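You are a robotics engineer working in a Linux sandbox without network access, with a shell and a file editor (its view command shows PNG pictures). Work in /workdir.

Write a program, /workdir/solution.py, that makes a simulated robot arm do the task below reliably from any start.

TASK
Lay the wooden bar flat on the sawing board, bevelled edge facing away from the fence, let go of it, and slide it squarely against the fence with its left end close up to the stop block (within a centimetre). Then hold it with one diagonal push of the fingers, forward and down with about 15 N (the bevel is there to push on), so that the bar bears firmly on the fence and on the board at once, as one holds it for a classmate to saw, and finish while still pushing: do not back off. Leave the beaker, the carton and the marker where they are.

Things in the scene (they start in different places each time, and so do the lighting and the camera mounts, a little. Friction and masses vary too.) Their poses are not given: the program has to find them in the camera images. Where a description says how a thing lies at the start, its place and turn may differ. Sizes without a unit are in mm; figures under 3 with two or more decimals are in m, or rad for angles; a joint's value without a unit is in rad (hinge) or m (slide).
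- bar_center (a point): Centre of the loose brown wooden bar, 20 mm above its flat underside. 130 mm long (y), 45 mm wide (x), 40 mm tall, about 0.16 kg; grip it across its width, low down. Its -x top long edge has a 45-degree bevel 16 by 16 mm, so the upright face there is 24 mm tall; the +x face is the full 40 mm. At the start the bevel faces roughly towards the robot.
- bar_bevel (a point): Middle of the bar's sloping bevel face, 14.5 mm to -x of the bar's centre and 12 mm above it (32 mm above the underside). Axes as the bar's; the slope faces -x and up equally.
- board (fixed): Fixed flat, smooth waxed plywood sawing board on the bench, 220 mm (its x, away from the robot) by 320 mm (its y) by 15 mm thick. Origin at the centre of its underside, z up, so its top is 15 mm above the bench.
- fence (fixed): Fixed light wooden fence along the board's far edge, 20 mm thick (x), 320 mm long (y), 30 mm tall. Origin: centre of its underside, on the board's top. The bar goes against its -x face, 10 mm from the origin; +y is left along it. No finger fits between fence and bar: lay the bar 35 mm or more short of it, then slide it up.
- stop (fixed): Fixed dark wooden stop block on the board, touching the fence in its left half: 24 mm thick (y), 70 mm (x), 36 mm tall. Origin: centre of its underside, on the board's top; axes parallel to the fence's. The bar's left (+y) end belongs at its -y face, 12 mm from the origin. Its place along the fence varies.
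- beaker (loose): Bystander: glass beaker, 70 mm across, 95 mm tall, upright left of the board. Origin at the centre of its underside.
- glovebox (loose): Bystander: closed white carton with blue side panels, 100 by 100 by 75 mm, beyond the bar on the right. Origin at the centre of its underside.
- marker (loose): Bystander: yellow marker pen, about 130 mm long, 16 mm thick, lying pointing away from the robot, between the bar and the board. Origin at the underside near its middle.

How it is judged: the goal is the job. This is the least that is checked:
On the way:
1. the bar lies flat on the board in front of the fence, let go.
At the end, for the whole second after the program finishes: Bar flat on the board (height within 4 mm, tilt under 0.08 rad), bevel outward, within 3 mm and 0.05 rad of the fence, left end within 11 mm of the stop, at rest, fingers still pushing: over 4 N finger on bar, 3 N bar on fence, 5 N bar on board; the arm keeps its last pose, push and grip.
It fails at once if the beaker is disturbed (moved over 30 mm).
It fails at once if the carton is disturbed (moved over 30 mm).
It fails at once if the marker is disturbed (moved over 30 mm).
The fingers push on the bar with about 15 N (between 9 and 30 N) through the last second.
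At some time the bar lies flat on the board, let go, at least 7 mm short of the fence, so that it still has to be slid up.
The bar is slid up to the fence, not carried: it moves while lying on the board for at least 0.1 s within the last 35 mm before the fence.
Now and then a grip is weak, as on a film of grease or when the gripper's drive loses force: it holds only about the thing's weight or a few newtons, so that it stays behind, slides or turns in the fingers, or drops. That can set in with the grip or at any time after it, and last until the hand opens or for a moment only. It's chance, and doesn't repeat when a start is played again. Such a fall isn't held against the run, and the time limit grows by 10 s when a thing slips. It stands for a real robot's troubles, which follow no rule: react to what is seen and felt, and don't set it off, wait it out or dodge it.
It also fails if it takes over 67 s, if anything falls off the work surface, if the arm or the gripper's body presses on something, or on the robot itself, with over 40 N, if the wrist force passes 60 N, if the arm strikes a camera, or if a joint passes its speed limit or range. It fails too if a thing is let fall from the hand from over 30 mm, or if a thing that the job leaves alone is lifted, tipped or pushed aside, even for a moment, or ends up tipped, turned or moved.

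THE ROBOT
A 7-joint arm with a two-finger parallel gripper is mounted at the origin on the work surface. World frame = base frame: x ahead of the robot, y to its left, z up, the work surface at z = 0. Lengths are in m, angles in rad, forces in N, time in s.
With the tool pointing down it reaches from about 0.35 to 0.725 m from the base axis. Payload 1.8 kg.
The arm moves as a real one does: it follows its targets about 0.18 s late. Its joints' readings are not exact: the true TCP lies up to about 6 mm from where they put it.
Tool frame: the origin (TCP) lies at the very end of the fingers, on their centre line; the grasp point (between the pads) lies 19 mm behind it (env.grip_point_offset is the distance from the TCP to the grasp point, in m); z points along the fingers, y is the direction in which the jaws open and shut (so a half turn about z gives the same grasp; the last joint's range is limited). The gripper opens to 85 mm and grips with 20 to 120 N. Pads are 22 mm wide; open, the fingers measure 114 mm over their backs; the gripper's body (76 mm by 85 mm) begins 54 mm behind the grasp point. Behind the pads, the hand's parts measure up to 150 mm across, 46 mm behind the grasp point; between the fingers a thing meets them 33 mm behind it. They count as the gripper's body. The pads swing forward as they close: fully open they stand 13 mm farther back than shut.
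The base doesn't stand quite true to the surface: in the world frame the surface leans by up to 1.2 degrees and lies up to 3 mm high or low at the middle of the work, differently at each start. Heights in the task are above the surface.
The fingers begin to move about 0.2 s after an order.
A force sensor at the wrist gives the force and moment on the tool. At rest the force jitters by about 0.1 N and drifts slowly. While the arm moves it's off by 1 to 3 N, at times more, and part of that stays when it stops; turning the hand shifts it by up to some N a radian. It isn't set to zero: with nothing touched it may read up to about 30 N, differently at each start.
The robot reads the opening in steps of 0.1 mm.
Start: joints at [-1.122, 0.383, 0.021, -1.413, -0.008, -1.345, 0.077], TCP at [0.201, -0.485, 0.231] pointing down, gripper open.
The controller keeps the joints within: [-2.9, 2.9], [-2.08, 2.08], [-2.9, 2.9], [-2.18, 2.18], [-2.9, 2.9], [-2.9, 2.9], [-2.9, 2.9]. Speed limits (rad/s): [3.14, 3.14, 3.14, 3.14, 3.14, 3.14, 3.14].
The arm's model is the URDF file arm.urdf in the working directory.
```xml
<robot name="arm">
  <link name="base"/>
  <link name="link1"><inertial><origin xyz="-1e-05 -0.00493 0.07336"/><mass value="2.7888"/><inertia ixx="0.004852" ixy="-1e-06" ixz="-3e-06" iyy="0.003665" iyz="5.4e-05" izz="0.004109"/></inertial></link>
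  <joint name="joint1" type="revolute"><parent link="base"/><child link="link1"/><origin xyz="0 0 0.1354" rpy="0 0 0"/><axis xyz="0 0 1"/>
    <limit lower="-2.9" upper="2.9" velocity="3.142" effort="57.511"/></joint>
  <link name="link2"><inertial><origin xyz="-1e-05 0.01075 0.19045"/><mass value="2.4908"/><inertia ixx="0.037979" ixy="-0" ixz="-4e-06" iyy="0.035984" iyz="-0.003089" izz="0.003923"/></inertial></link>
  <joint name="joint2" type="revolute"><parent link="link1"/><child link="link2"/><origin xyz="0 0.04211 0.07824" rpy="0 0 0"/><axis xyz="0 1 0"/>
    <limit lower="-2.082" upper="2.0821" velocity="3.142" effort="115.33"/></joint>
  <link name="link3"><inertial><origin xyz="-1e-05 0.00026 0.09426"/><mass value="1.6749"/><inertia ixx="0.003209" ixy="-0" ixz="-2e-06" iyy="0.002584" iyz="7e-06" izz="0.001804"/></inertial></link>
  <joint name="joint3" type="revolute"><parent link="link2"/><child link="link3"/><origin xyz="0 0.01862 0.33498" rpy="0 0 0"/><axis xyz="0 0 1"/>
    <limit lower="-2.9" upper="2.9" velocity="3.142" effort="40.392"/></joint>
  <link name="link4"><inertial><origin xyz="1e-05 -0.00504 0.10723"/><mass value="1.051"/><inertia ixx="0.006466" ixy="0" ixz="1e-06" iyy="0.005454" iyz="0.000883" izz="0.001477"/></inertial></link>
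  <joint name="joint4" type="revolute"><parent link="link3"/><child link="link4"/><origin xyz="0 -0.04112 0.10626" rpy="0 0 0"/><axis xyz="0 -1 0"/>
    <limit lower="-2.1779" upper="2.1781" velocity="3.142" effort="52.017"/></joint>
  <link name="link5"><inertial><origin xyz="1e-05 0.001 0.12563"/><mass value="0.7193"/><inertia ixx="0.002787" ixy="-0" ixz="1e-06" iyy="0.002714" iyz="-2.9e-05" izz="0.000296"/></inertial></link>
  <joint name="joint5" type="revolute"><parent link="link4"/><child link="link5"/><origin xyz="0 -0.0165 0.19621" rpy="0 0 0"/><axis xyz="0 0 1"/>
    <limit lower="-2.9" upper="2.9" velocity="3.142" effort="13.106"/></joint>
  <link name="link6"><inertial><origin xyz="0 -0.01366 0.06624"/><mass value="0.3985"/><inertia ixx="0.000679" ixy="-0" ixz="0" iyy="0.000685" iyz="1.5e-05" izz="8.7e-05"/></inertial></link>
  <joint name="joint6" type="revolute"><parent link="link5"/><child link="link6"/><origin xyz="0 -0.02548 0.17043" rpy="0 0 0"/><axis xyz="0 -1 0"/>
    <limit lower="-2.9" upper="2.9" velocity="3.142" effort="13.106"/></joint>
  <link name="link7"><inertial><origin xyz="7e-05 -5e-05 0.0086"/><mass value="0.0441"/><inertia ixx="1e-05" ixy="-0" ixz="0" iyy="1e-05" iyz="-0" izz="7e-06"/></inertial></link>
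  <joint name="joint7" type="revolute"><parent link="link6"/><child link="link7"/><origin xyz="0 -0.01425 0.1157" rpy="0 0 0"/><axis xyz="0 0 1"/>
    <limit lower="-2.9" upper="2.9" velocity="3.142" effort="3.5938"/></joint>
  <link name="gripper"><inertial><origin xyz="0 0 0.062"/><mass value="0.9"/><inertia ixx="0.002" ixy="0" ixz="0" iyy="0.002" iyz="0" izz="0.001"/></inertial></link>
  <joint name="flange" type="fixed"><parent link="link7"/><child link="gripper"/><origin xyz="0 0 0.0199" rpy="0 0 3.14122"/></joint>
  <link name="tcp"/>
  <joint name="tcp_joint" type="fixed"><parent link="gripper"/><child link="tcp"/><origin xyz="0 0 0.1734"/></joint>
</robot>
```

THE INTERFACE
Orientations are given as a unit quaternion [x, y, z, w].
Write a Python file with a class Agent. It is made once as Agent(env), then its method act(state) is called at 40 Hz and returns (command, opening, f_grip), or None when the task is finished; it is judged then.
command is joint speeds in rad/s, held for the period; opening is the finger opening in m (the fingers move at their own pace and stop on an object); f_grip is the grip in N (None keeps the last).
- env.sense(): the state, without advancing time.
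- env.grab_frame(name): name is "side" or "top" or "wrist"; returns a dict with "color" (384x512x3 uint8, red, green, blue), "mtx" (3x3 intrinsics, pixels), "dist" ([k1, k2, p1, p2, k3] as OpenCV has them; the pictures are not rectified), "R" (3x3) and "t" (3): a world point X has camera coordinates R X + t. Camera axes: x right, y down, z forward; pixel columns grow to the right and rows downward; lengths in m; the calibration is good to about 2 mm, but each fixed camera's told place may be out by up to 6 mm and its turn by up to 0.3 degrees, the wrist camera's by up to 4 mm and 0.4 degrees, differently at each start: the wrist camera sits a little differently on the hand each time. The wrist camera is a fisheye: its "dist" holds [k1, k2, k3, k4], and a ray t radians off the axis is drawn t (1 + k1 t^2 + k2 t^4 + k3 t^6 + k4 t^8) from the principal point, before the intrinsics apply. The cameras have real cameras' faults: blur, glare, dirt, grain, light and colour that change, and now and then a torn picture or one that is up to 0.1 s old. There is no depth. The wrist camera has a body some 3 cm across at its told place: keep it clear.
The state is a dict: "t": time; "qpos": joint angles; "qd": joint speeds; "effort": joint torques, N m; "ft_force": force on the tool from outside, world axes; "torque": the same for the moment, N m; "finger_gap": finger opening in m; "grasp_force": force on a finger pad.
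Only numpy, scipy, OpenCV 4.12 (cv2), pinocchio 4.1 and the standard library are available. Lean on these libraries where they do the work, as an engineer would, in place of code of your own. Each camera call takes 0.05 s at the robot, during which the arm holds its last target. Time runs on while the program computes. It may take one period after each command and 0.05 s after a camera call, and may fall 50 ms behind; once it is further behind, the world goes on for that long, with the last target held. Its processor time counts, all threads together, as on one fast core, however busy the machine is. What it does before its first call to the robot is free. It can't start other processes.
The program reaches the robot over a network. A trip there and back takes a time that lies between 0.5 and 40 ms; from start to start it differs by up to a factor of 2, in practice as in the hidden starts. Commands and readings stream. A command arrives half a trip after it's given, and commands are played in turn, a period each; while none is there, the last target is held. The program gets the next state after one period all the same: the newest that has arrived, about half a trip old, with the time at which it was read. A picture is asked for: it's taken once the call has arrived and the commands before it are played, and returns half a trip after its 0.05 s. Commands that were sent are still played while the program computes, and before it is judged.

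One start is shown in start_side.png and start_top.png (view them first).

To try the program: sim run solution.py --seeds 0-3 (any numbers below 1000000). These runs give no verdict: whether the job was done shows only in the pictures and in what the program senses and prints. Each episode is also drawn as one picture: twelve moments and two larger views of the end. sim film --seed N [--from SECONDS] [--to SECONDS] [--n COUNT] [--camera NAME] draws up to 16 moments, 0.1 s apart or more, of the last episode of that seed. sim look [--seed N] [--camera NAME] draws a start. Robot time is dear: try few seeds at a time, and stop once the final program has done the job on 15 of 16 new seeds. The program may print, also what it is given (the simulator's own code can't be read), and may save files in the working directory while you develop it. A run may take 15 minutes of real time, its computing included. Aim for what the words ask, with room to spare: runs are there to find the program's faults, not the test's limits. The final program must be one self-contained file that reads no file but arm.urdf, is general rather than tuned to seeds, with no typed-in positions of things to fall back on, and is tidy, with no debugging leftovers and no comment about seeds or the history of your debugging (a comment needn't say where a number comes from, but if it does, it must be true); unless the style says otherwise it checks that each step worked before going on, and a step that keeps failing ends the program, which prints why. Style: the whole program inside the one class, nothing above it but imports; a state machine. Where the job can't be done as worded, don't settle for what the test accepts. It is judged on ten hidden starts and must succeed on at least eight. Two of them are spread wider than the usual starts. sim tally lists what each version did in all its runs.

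View /workdir/start_side.png

View /workdir/start_top.png

```bash
cd /workdir; ls -la; sim --help; cat arm.urdf | head -5; nproc; python -c "import matplotlib; print(matplotlib.__version__)"; python --version
```

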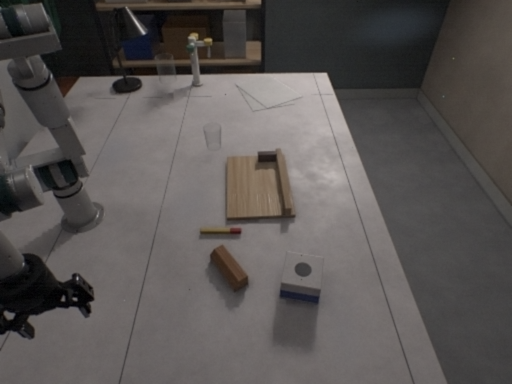

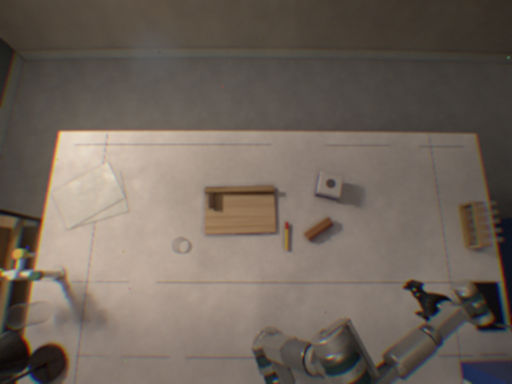

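```text
total 432
drwxr-xr-x  3 agent agent   4096 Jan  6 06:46 .
drwxr-xr-x 23 root  root    4096 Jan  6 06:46 ..
-rw-r--r--  1 agent agent   3451 Jan  1  1970 arm.urdf
drwxr-xr-x  2 agent agent   4096 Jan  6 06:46 pics
-rw-r--r--  1 agent agent 206168 Jan  1  1970 start_side.png
-rw-r--r--  1 agent agent 216673 Jan  1  1970 start_top.png
usage: sim [-h] {run,look,film,tally} ...

positional arguments:
  {run,look,film,tally}

options:
  -h, --help            show this help message and exit
<robot name="arm">
  <link name="base"/>
  <link name="link1"><inertial><origin xyz="-1e-05 -0.00493 0.07336"/><mass value="2.7888"/><inertia ixx="0.004852" ixy="-1e-06" ixz="-3e-06" iyy="0.003665" iyz="5.4e-05" izz="0.004109"/></inertial></link>
  <joint name="joint1" type="revolute"><parent link="base"/><child link="link1"/><origin xyz="0 0 0.1354" rpy="0 0 0"/><axis xyz="0 0 1"/>
    <limit lower="-2.9" upper="2.9" velocity="3.142" effort="57.511"/></joint>
4
Python 3.13.15
Traceback (most recent call last):
  File "<string>", line 1, in <module>
    import matplotlib; print(matplotlib.__version__)
    ^^^^^^^^^^^^^^^^^
ModuleNotFoundError: No module named 'matplotlib'
```

```bash
cd /workdir; sim run --help; sim look --help; sim film --help; sim tally; ls pics; for s in 1 2 3 4 5 6; do sim look --seed $s; done
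```

```text
usage: sim run [-h] [--seeds SEEDS] [--film] program

positional arguments:
  program

options:
  -h, --help     show this help message and exit
  --seeds SEEDS
  --film
usage: sim look [-h] [--seed SEED] [--camera CAMERA]

options:
  -h, --help       show this help message and exit
  --seed SEED
  --camera CAMERA
usage: sim film [-h] [--seed SEED] [--from START] [--to STOP] [--n N]
                [--camera CAMERA]

options:
  -h, --help       show this help message and exit
  --seed SEED
  --from START
  --to STOP
  --n N
  --camera CAMERA
no runs yet
picture: /workdir/pics/look_1.png
picture: /workdir/pics/look_2.png
picture: /workdir/pics/look_3.png
picture: /workdir/pics/look_4.png
picture: /workdir/pics/look_5.png
picture: /workdir/pics/look_6.png
```

View /workdir/pics/look_1.png

```bash
cd /workdir; python -c "
import cv2
print(cv2.imread('pics/look_1.png').shape)"; sim look --seed 1 --camera wrist;  sim look --seed 1 --camera top; ls pics
```

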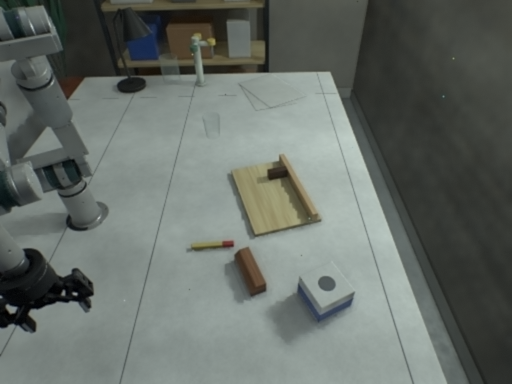

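```text
(384, 512, 3)
picture: /workdir/pics/look_7.png
picture: /workdir/pics/look_8.png
look_1.png
look_2.png
look_3.png
look_4.png
look_5.png
look_6.png
look_7.png
look_8.png
```

```bash
cd /workdir; for s in 7 8 9 10 11 12; do sim look --seed $s; done; python -c "
import cv2,numpy as np
I=[cv2.imread(f'pics/look_{i}.png') for i in [2,3,4,5,6,7,8,9,10,11,12,13]]
cv2.imwrite('m.png',np.vstack([np.hstack(I[i*3:i*3+3]) for i in range(4)]))"
```

View /workdir/m.png

```text
picture: /workdir/pics/look_9.png
picture: /workdir/pics/look_10.png
picture: /workdir/pics/look_11.png
picture: /workdir/pics/look_12.png
picture: /workdir/pics/look_13.png
picture: /workdir/pics/look_14.png
```

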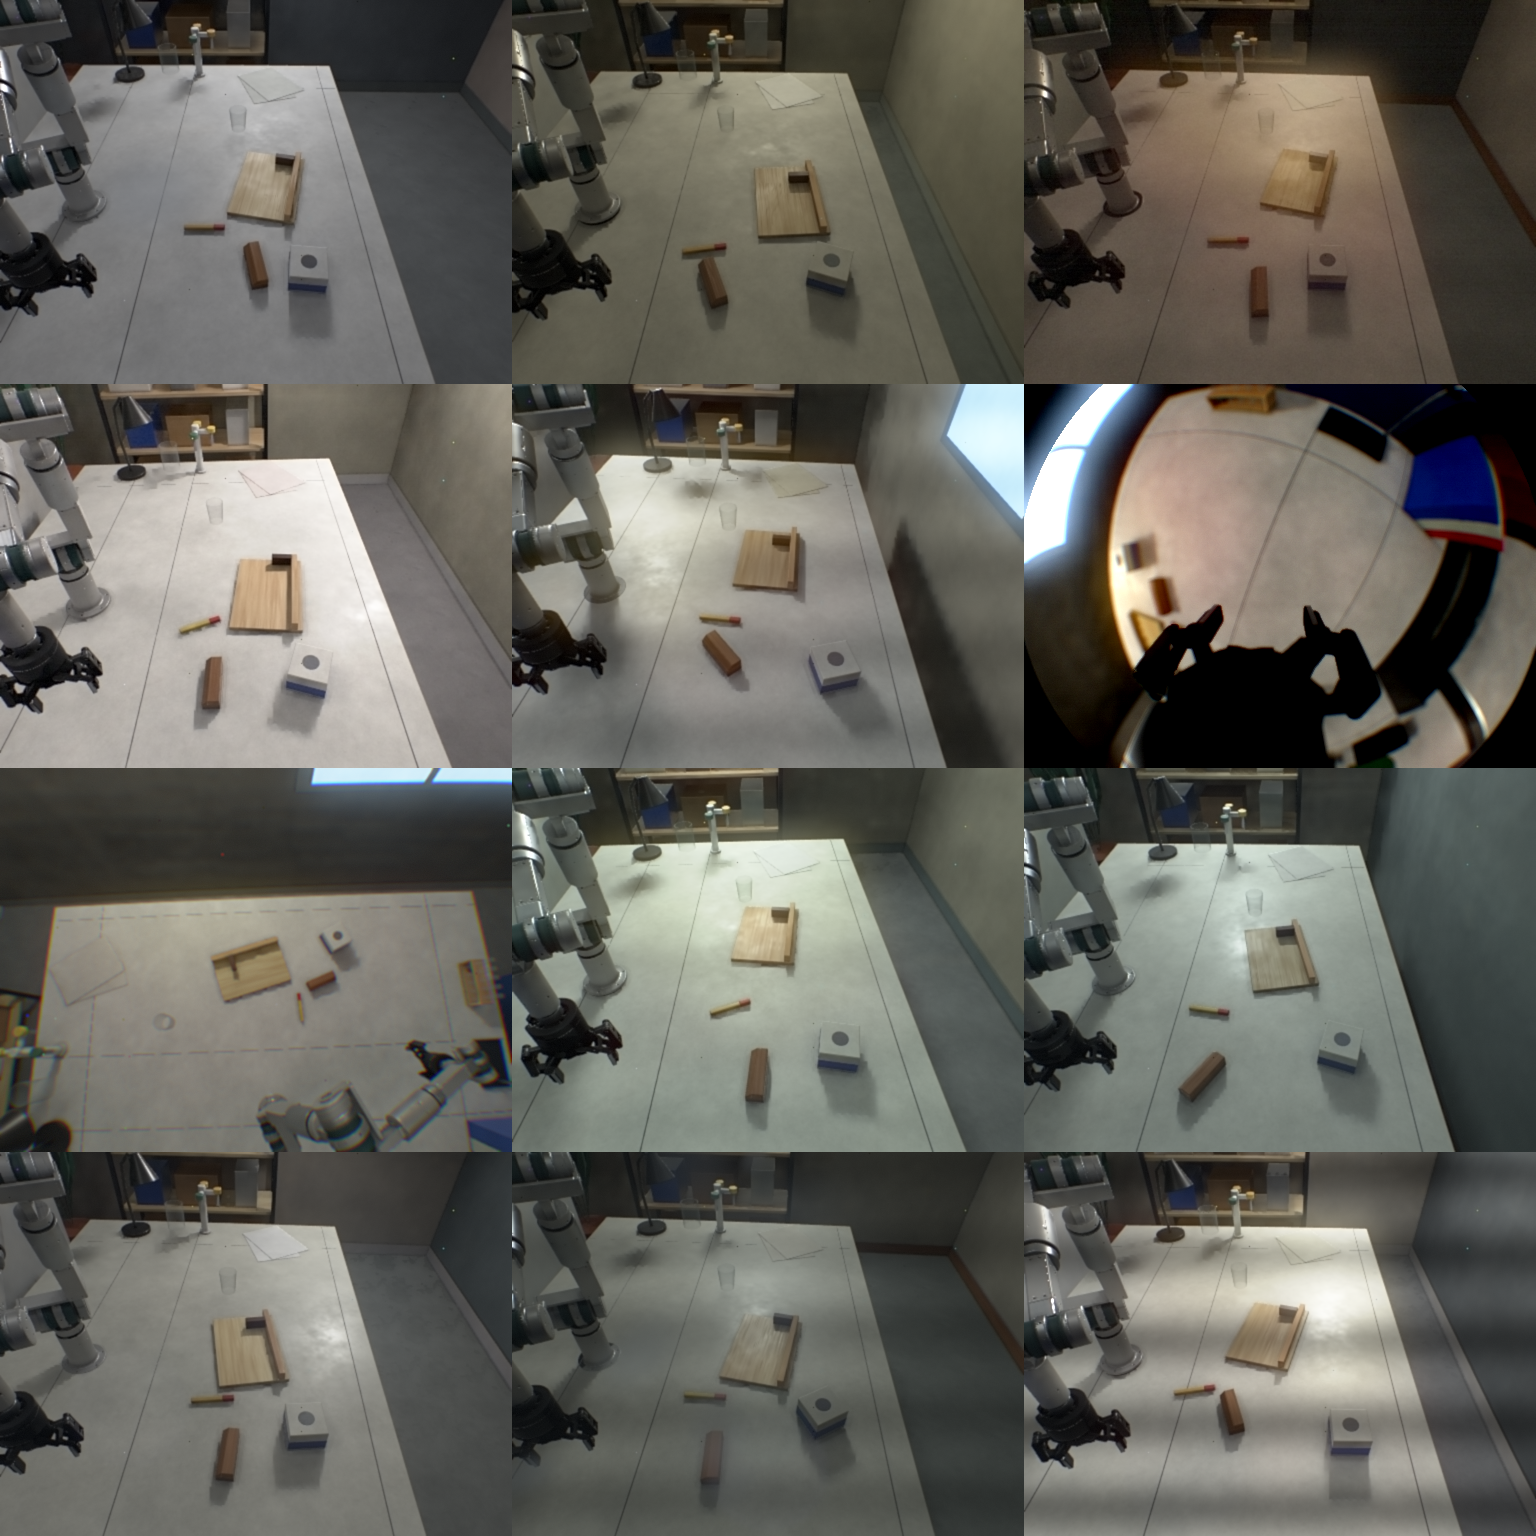

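```bash
mkdir -p /workdir/dev/data; cd /workdir; cat > dev/probe0.py <<'E'
import numpy as np, pickle, time, pinocchio as pin
class Agent:
    def __init__(s, env):
        s.env=env
        print([a for a in dir(env) if not a.startswith('_')], env.grip_point_offset)
    def act(s, st):
        np.set_printoptions(precision=4, suppress=True)
        print(st)
        m=pin.buildModelFromUrdf('arm.urdf'); d=m.createData(); pin.framesForwardKinematics(m,d,np.array(st['qpos']))
        T=d.oMf[m.getFrameId('tcp')]; print(T)
        F={}
        for n in ('side','top','wrist'):
            f=s.env.grab_frame(n); F[n]=f
            print(n,{k:v for k,v in f.items() if k!='color'}, 'C',-np.array(f['R']).T@f['t'], s.env.sense()['t'])
        print('cam in tool',T.rotation.T@(-np.array(f['R']).T@f['t']-T.translation), T.rotation.T@np.array(f['R']).T)
        pickle.dump(F,open('dev/data/p0.pkl','wb'))
        return None
E
sim run dev/probe0.py --seeds 0; ls dev/data
```

```text
seed 0: ran (1.46 s)
  peaks (forces smoothed over 0.04 s; joint_speed as a share of its limit): {'wrist_N': 0.33, 'joint_speed': 0.01}
  printed:
    ['Unreachable', 'grab_frame', 'grip_point_offset', 'sense'] 0.0187
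    {'t': 0.0, 'qpos': array([-1.1191,  0.3833,  0.0258, -1.4172, -0.0019, -1.3476,  0.0772]), 'qd': array([-0.0063,  0.0001, -0.0014,  0.0011,  0.0202,  0.0093,  0.0006]), 'effort': array([ -0.4205, -22.0401,  -0.9162,   7.3706,  -0.3927,   0.0384,
             0.0234]), 'ft_force': array([  6.2942,  12.123 , -20.3077]), 'torque': array([ 0.3866, -0.0143,  0.1096]), 'grasp_force': 0.0, 'finger_gap': 0.08534599999999999}
      R =
       0.388683   -0.921363  0.00391873
      -0.921344   -0.388636  0.00930591
    -0.00705117 -0.00722755   -0.999949
      p =  0.205524 -0.480703  0.229558
    
    side {'mtx': array([[351.616,   0.   , 255.5  ],
           [  0.   , 351.616, 191.5  ],
           [  0.   ,   0.   ,   1.   ]]), 'dist': array([-0.05,  0.06,  0.  ,  0.  ,  0.  ]), 'R': array([[ 0.9999,  0.0132,  0.0058],
           [ 0.0132, -0.6687, -0.7434],
           [-0.0059,  0.7434, -0.6688]]), 't': array([-0.5637,  0.0521,  1.1546])} C [ 0.5699 -0.816   0.8143] 0.05
    top {'mtx': array([[265.8286,   0.    , 260.5286],
           [  0.    , 265.8286, 208.4143],
           [  0.    ,   0.    ,   1.    ]]), 'dist': array([-0.0284,  0.    ,  0.    ,  0.    ,  0.    ]), 'R': array([[-0.0252, -0.9996, -0.0133],
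           [-0.9771,  0.0274, -0.2111],
           [ 0.2114,  0.0077, -0.9774]]), 't': array([0.0417, 0.5599, 1.0763])} C [0.3205 0.018  1.1707] 0.1
    wrist {'mtx': array([[143.5733,   0.    , 256.5773],
           [  0.    , 143.5733, 194.46  ],
           [  0.    ,   0.    ,   1.    ]]), 'dist': array([ 0.0723, -0.0282,  0.0029, -0.0004]), 'R': array([[-0.9212, -0.389 , -0.0084],
           [-0.3732,  0.8773,  0.3017],
           [-0.11  ,  0.2811, -0.9534]]), 't': array([-0.0117,  0.46  ,  0.5345])} C [ 0.2197 -0.5583  0.3707] 0.1583
    cam in tool [ 0.076   0.0161 -0.1418] [[ 0.0004 -0.9555 -0.295 ]
     [ 1.      0.0007 -0.001 ]
     [ 0.0012 -0.295   0.9555]]
1 run
p0.pkl
```

```bash
cd /workdir; cat > dev/probe1.py <<'E'
import numpy as np, pickle, time, os, pinocchio as pin
class Agent:
    def __init__(s, env):
        s.env=env; s.m=pin.buildModelFromUrdf('arm.urdf'); s.d=s.m.createData(); s.f=s.m.getFrameId('tcp')
        s.g=s.run(); s.q=None; s.log=[]
    def fk(s,q):
        pin.framesForwardKinematics(s.m,s.d,q); return s.d.oMf[s.f].copy()
    def ik(s,T,q):
        q=q.copy()
        for i in range(3):
            C=s.fk(q); e=np.r_[T.translation-C.translation,pin.log3(T.rotation@C.rotation.T)]
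            J=pin.computeFrameJacobian(s.m,s.d,q,s.f,pin.LOCAL_WORLD_ALIGNED)
            k=[0,1,3,4,5,6]; q[k]+=np.linalg.solve(J[:,k],e)
        return q
    def move(s,p,yaw,T):
        A=s.fk(s.q); c,n=np.cos(yaw),np.sin(yaw); R=np.array([[c,n,0],[n,-c,0],[0,0,-1.]])
        w=pin.log3(R@A.rotation.T); N=int(T*40)
        for i in range(1,N+1):
            u=i/N; u=u**3*(10-15*u+6*u*u)
            q=s.ik(pin.SE3(pin.exp3(w*u)@A.rotation,A.translation+u*(np.array(p)-A.translation)),s.q)
            v=(q-s.q)*40; s.q=q; yield v
        for i in range(20): yield np.zeros(7)
    def snap(s,names):
        o={n:s.env.grab_frame(n) for n in names}; o['st']=s.env.sense(); o['qc']=s.q.copy(); 
        f=o['wrist']; T=s.fk(o['st']['qpos'])
        print((T.rotation.T@(-np.array(f['R']).T@f['t']-T.translation)*1000).round(1), (o['st']['qpos']-s.q).round(4), o['st']['ft_force'].round(1))
        return o
    def run(s):
        D=[s.snap(['side','top','wrist','side','top'])]
        yield from s.move([.48,-.25,.10],-np.pi/2,1.6); D.append(s.snap(['wrist']))
        yield from s.move([.58,.14,.13],-np.pi/2,1.6); D.append(s.snap(['wrist','side']))
        yield from s.move([.55,.10,.11],0,1.6); D.append(s.snap(['wrist']))
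        n=len([f for f in os.listdir('dev/data') if f.startswith('a_')])
        name='dev/data/a_%04d.pkl'%(abs(int(D[0]['side']['t'][0]*1e6))%10000)
        print(name); pickle.dump((D,s.log),open(name,'wb'))
    def act(s, st):
        if s.q is None: s.q=np.array(st['qpos'])
        s.log.append((st,s.q.copy()))
        v=next(s.g,None)
        return None if v is None else (v,0.085,40)
E
sim run dev/probe1.py --seeds 0-11; ls dev/data
```

```text
seed 0: ran (8.07 s)
  peaks (forces smoothed over 0.04 s; joint_speed as a share of its limit): {'wrist_N': 1.52, 'joint_speed': 0.6}
  printed:
    [  76.    16.4 -141.9] [ 0.0002  0.0001  0.0001 -0.      0.0009  0.     -0.    ] [  6.4  12.2 -20.5]
    [  76.    16.5 -141.9] [-0.0029 -0.0003 -0.0042  0.0033 -0.006   0.0025  0.0002] [  8.   11.6 -20.9]
    [  76.1   16.2 -141.8] [-0.0031 -0.0001 -0.0052  0.0036 -0.0064 -0.0009 -0.0004] [  8.   11.3 -20.5]
    [  76.1   16.3 -141.8] [-0.0024  0.0003 -0.0051  0.0043 -0.0063  0.0026 -0.0025] [  2.   10.4 -20.6]
    dev/data/a_3739.pkl
seed 1: ran (8.07 s)
  peaks (forces smoothed over 0.04 s; joint_speed as a share of its limit): {'wrist_N': 1.84, 'joint_speed': 0.6}
  printed:
    [  76.    16.4 -141.9] [ 0.0001  0.      0.0001 -0.      0.0019 -0.      0.    ] [  2.3 -11.1  -5.6]
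    [  75.3   16.  -141.9] [-0.0019 -0.0004 -0.0048  0.0033 -0.01    0.0024  0.0002] [  1.3 -11.7  -5.2]
    [  76.1   16.4 -141.9] [ 0.0025 -0.0001 -0.0051  0.0035 -0.0105  0.0026 -0.0004] [  1.1 -11.8  -5.4]
    [  76.1   16.4 -141.8] [ 0.003   0.0003 -0.0051  0.0043 -0.0106  0.0024 -0.0025] [ 3.3 -8.1 -5.1]
    dev/data/a_9555.pkl
seed 2: ran (8.07 s)
  peaks (forces smoothed over 0.04 s; joint_speed as a share of its limit): {'wrist_N': 1.64, 'joint_speed': 0.6}
  printed:
    [  76.    16.5 -141.9] [-0.0001 -0.     -0.0001  0.0004 -0.0011  0.      0.    ] [ -0.5  -4.9 -17.5]
    [  75.9   16.4 -141.9] [-0.0033 -0.0005 -0.0051  0.0002 -0.0075  0.002  -0.0031] [ -1.2  -5.  -17.2]
    [  76.2   16.4 -141.9] [-0.0033 -0.0002 -0.0056  0.0002 -0.0079  0.003  -0.0035] [ -0.6  -5.1 -16.9]
    [  76.1   16.3 -141.8] [-0.0027  0.0002 -0.0055  0.0009 -0.0077  0.0022 -0.0056] [ -0.5  -3.4 -17.6]
    dev/data/a_5148.pkl
seed 3: ran (8.07 s)
  peaks (forces smoothed over 0.04 s; joint_speed as a share of its limit): {'wrist_N': 1.66, 'joint_speed': 0.6}
  printed:
    [  76.1   16.  -141.8] [-0.     -0.0002 -0.      0.0002  0.0006 -0.0004  0.    ] [5.4 0.2 0.3]
    [  76.1   16.5 -141.9] [-0.0035 -0.0004 -0.0044 -0.0001 -0.0022  0.0026 -0.0048] [ 6.  -0.4  0.2]
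    [  76.3   16.5 -141.9] [-0.0038 -0.0002 -0.0053 -0.0001 -0.0023  0.0021 -0.005 ] [ 5.9 -0.2  0.2]
    [  76.1   16.4 -141.8] [-0.0032  0.0002 -0.0052  0.0007 -0.0023  0.0019 -0.0071] [5.2 0.6 0.4]
    dev/data/a_1039.pkl
seed 4: ran (8.07 s)
  peaks (forces smoothed over 0.04 s; joint_speed as a share of its limit): {'wrist_N': 1.92, 'joint_speed': 0.6}
  printed:
    [  76.    16.5 -141.9] [ 0.0001  0.      0.0001  0.      0.0018 -0.      0.    ] [-13.6  -0.8  -4.3]
    [  75.3   16.  -141.9] [-0.0021 -0.0004 -0.0048  0.     -0.0105  0.0024  0.0017] [-14.3  -0.2  -4.6]
    [  76.1   16.7 -141.9] [ 0.0022 -0.0002 -0.005   0.     -0.0107  0.001   0.0009] [-14.1  -0.2  -4.5]
    [  76.1   16.4 -141.8] [ 0.0028  0.0003 -0.005   0.0008 -0.0108  0.0027 -0.0012] [-11.6  -1.9  -4.3]
    dev/data/a_5668.pkl
seed 5: ran (8.07 s)
  peaks (forces smoothed over 0.04 s; joint_speed as a share of its limit): {'wrist_N': 1.61, 'joint_speed': 0.6}
  printed:
    [  76.    16.4 -141.9] [0.0002 0.0001 0.0001 0.     0.0017 0.0001 0.    ] [  3.2 -14.9  -2.8]
    [  76.    16.5 -141.9] [-0.003  -0.0003 -0.0041  0.0033 -0.0112  0.0027 -0.0028] [  3.7 -14.5  -2.8]
    [  76.2   16.4 -141.8] [-0.0031 -0.0001 -0.0051  0.0036 -0.0116  0.0022 -0.0031] [  4.1 -14.3  -2.7]
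    [  76.1   16.3 -141.8] [-0.0024  0.0003 -0.005   0.0043 -0.0116  0.0024 -0.0052] [  2.1 -16.   -2.9]
    dev/data/a_9908.pkl
seed 6: ran (8.07 s)
  peaks (forces smoothed over 0.04 s; joint_speed as a share of its limit): {'wrist_N': 1.72, 'joint_speed': 0.6}
  printed:
    [  76.    16.5 -141.9] [ 0.0001 -0.      0.0001  0.      0.0014 -0.     -0.    ] [-6.2 16.3  1.8]
    [  76.    16.5 -141.9] [ 0.0024 -0.0003 -0.0046 -0.     -0.0105  0.0026  0.0018] [-5.8 15.8  1.6]
    [  76.    16.5 -141.9] [ 0.002  -0.0001 -0.005   0.     -0.0111  0.0018  0.0011] [-5.5 15.4  1.8]
    [  76.1   16.4 -141.8] [ 0.0029  0.0003 -0.0049  0.0007 -0.0113  0.0027 -0.001 ] [-9.1 15.7  1.4]
    dev/data/a_1346.pkl
seed 7: ran (8.07 s)
  peaks (forces smoothed over 0.04 s; joint_speed as a share of its limit): {'wrist_N': 1.59, 'joint_speed': 0.6}
  printed:
    [  76.    16.2 -141.8] [-0.0001 -0.     -0.0001  0.0003 -0.0015  0.     -0.    ] [  2.7 -11.2   1.6]
    [  76.1   16.5 -141.9] [-0.0035 -0.0004 -0.0045  0.     -0.0072  0.0034 -0.0047] [  3.2 -11.6   1.3]
    [  76.2   16.5 -141.9] [-0.0036 -0.0002 -0.0054  0.0001 -0.0076  0.0029 -0.0049] [  3.3 -11.9   1.4]
    [  76.1   16.3 -141.8] [-0.003   0.0003 -0.0053  0.0008 -0.0075  0.0026 -0.007 ] [  1.9 -10.7   1.6]
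    dev/data/a_9647.pkl
seed 8: ran (8.07 s)
  peaks (forces smoothed over 0.04 s; joint_speed as a share of its limit): {'wrist_N': 1.75, 'joint_speed': 0.6}
  printed:
    [  76.    16.4 -141.9] [ 0.0001 -0.      0.0001  0.      0.0014  0.      0.    ] [ 0.2  0.8 10.3]
    [  75.6   16.2 -141.9] [-0.0001 -0.0004 -0.0048  0.0033 -0.0106  0.0023  0.0018] [-0.4  1.9 10. ]
    [  76.1   16.7 -141.9] [ 0.0022 -0.0002 -0.0053  0.0036 -0.011   0.0007  0.001 ] [-0.8  1.8 10.4]
    [  76.1   16.4 -141.8] [ 0.0028  0.0003 -0.0053  0.0043 -0.0111  0.0025 -0.0011] [ 3.9  0.8 10.4]
    dev/data/a_1885.pkl
seed 9: ran (8.07 s)
  peaks (forces smoothed over 0.04 s; joint_speed as a share of its limit): {'wrist_N': 1.87, 'joint_speed': 0.6}
  printed:
    [  76.    16.4 -141.8] [ 0.0001 -0.      0.0002  0.0001  0.0017 -0.      0.    ] [-6.3 -3.9 -9.1]
    [  76.9   17.  -142.2] [-0.0003 -0.0003 -0.0049  0.     -0.0096 -0.0001  0.0009] [-6.1 -3.9 -9.3]
    [  76.    16.6 -141.9] [ 0.0021 -0.0001 -0.0049  0.     -0.0106 -0.0011  0.0002] [-6.6 -4.7 -9.1]
    [  76.1   16.4 -141.8] [ 0.0019  0.0003 -0.005   0.0008 -0.0106  0.0005 -0.0019] [-6.6 -2.3 -9.4]
    dev/data/a_8819.pkl
seed 10: ran (8.07 s)
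  peaks (forces smoothed over 0.04 s; joint_speed as a share of its limit): {'wrist_N': 1.67, 'joint_speed': 0.6}
  printed:
    [  76.    16.4 -141.9] [ 0.      0.      0.     -0.0001  0.0014 -0.0001  0.    ] [ 4.2 21.6 11.9]
    [  75.9   16.5 -141.9] [ 0.0028 -0.0004 -0.0049  0.0032 -0.0055  0.0026  0.0036] [ 4.2 21.5 11.9]
    [  76.1   16.5 -141.9] [ 0.0021 -0.0002 -0.0053  0.0034 -0.0058  0.0027  0.0026] [ 4.3 21.5 12. ]
    [  76.1   16.3 -141.8] [ 0.0027  0.0002 -0.0053  0.0042 -0.0059  0.0026  0.0005] [ 4.6 19.9 12.2]
    dev/data/a_7220.pkl
seed 11: ran (8.07 s)
  peaks (forces smoothed over 0.04 s; joint_speed as a share of its limit): {'wrist_N': 1.64, 'joint_speed': 0.6}
  printed:
    [  76.    16.4 -141.9] [-0.     -0.      0.      0.      0.0001 -0.     -0.    ] [-9.3  6.1 -7.3]
    [  75.8   16.3 -141.9] [-0.0029 -0.0003 -0.005   0.0035 -0.0066 -0.0003  0.0065] [-9.5  5.8 -6.7]
    [  76.9   16.2 -141.9] [-0.0056 -0.0001 -0.006   0.0036 -0.0065 -0.0011  0.0051] [-10.8   6.4  -7.6]
    [  76.1   16.3 -141.8] [-0.0014  0.0003 -0.0054  0.0044 -0.007  -0.001   0.003 ] [-8.3  6.8 -7.2]
    dev/data/a_8616.pkl
seed 0 drawn, picture: /workdir/pics/film_13_0.png
seed 1 drawn, picture: /workdir/pics/film_13_1.png
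seed 2 drawn, picture: /workdir/pics/film_13_2.png
seed 3 drawn, picture: /workdir/pics/film_13_3.png
seed 4 drawn, picture: /workdir/pics/film_13_4.png
seed 5 drawn, picture: /workdir/pics/film_13_5.png
seed 6 drawn, picture: /workdir/pics/film_13_6.png
seed 7 drawn, picture: /workdir/pics/film_13_7.png
seed 8 drawn, picture: /workdir/pics/film_13_8.png
seed 9 drawn, picture: /workdir/pics/film_13_9.png
seed 10 drawn, picture: /workdir/pics/film_13_10.png
seed 11 drawn, picture: /workdir/pics/film_13_11.png
12 run
a_1039.pkl
a_1346.pkl
a_1885.pkl
a_3739.pkl
a_5148.pkl
a_5668.pkl
a_7220.pkl
a_8616.pkl
a_8819.pkl
a_9555.pkl
a_9647.pkl
a_9908.pkl
p0.pkl
```

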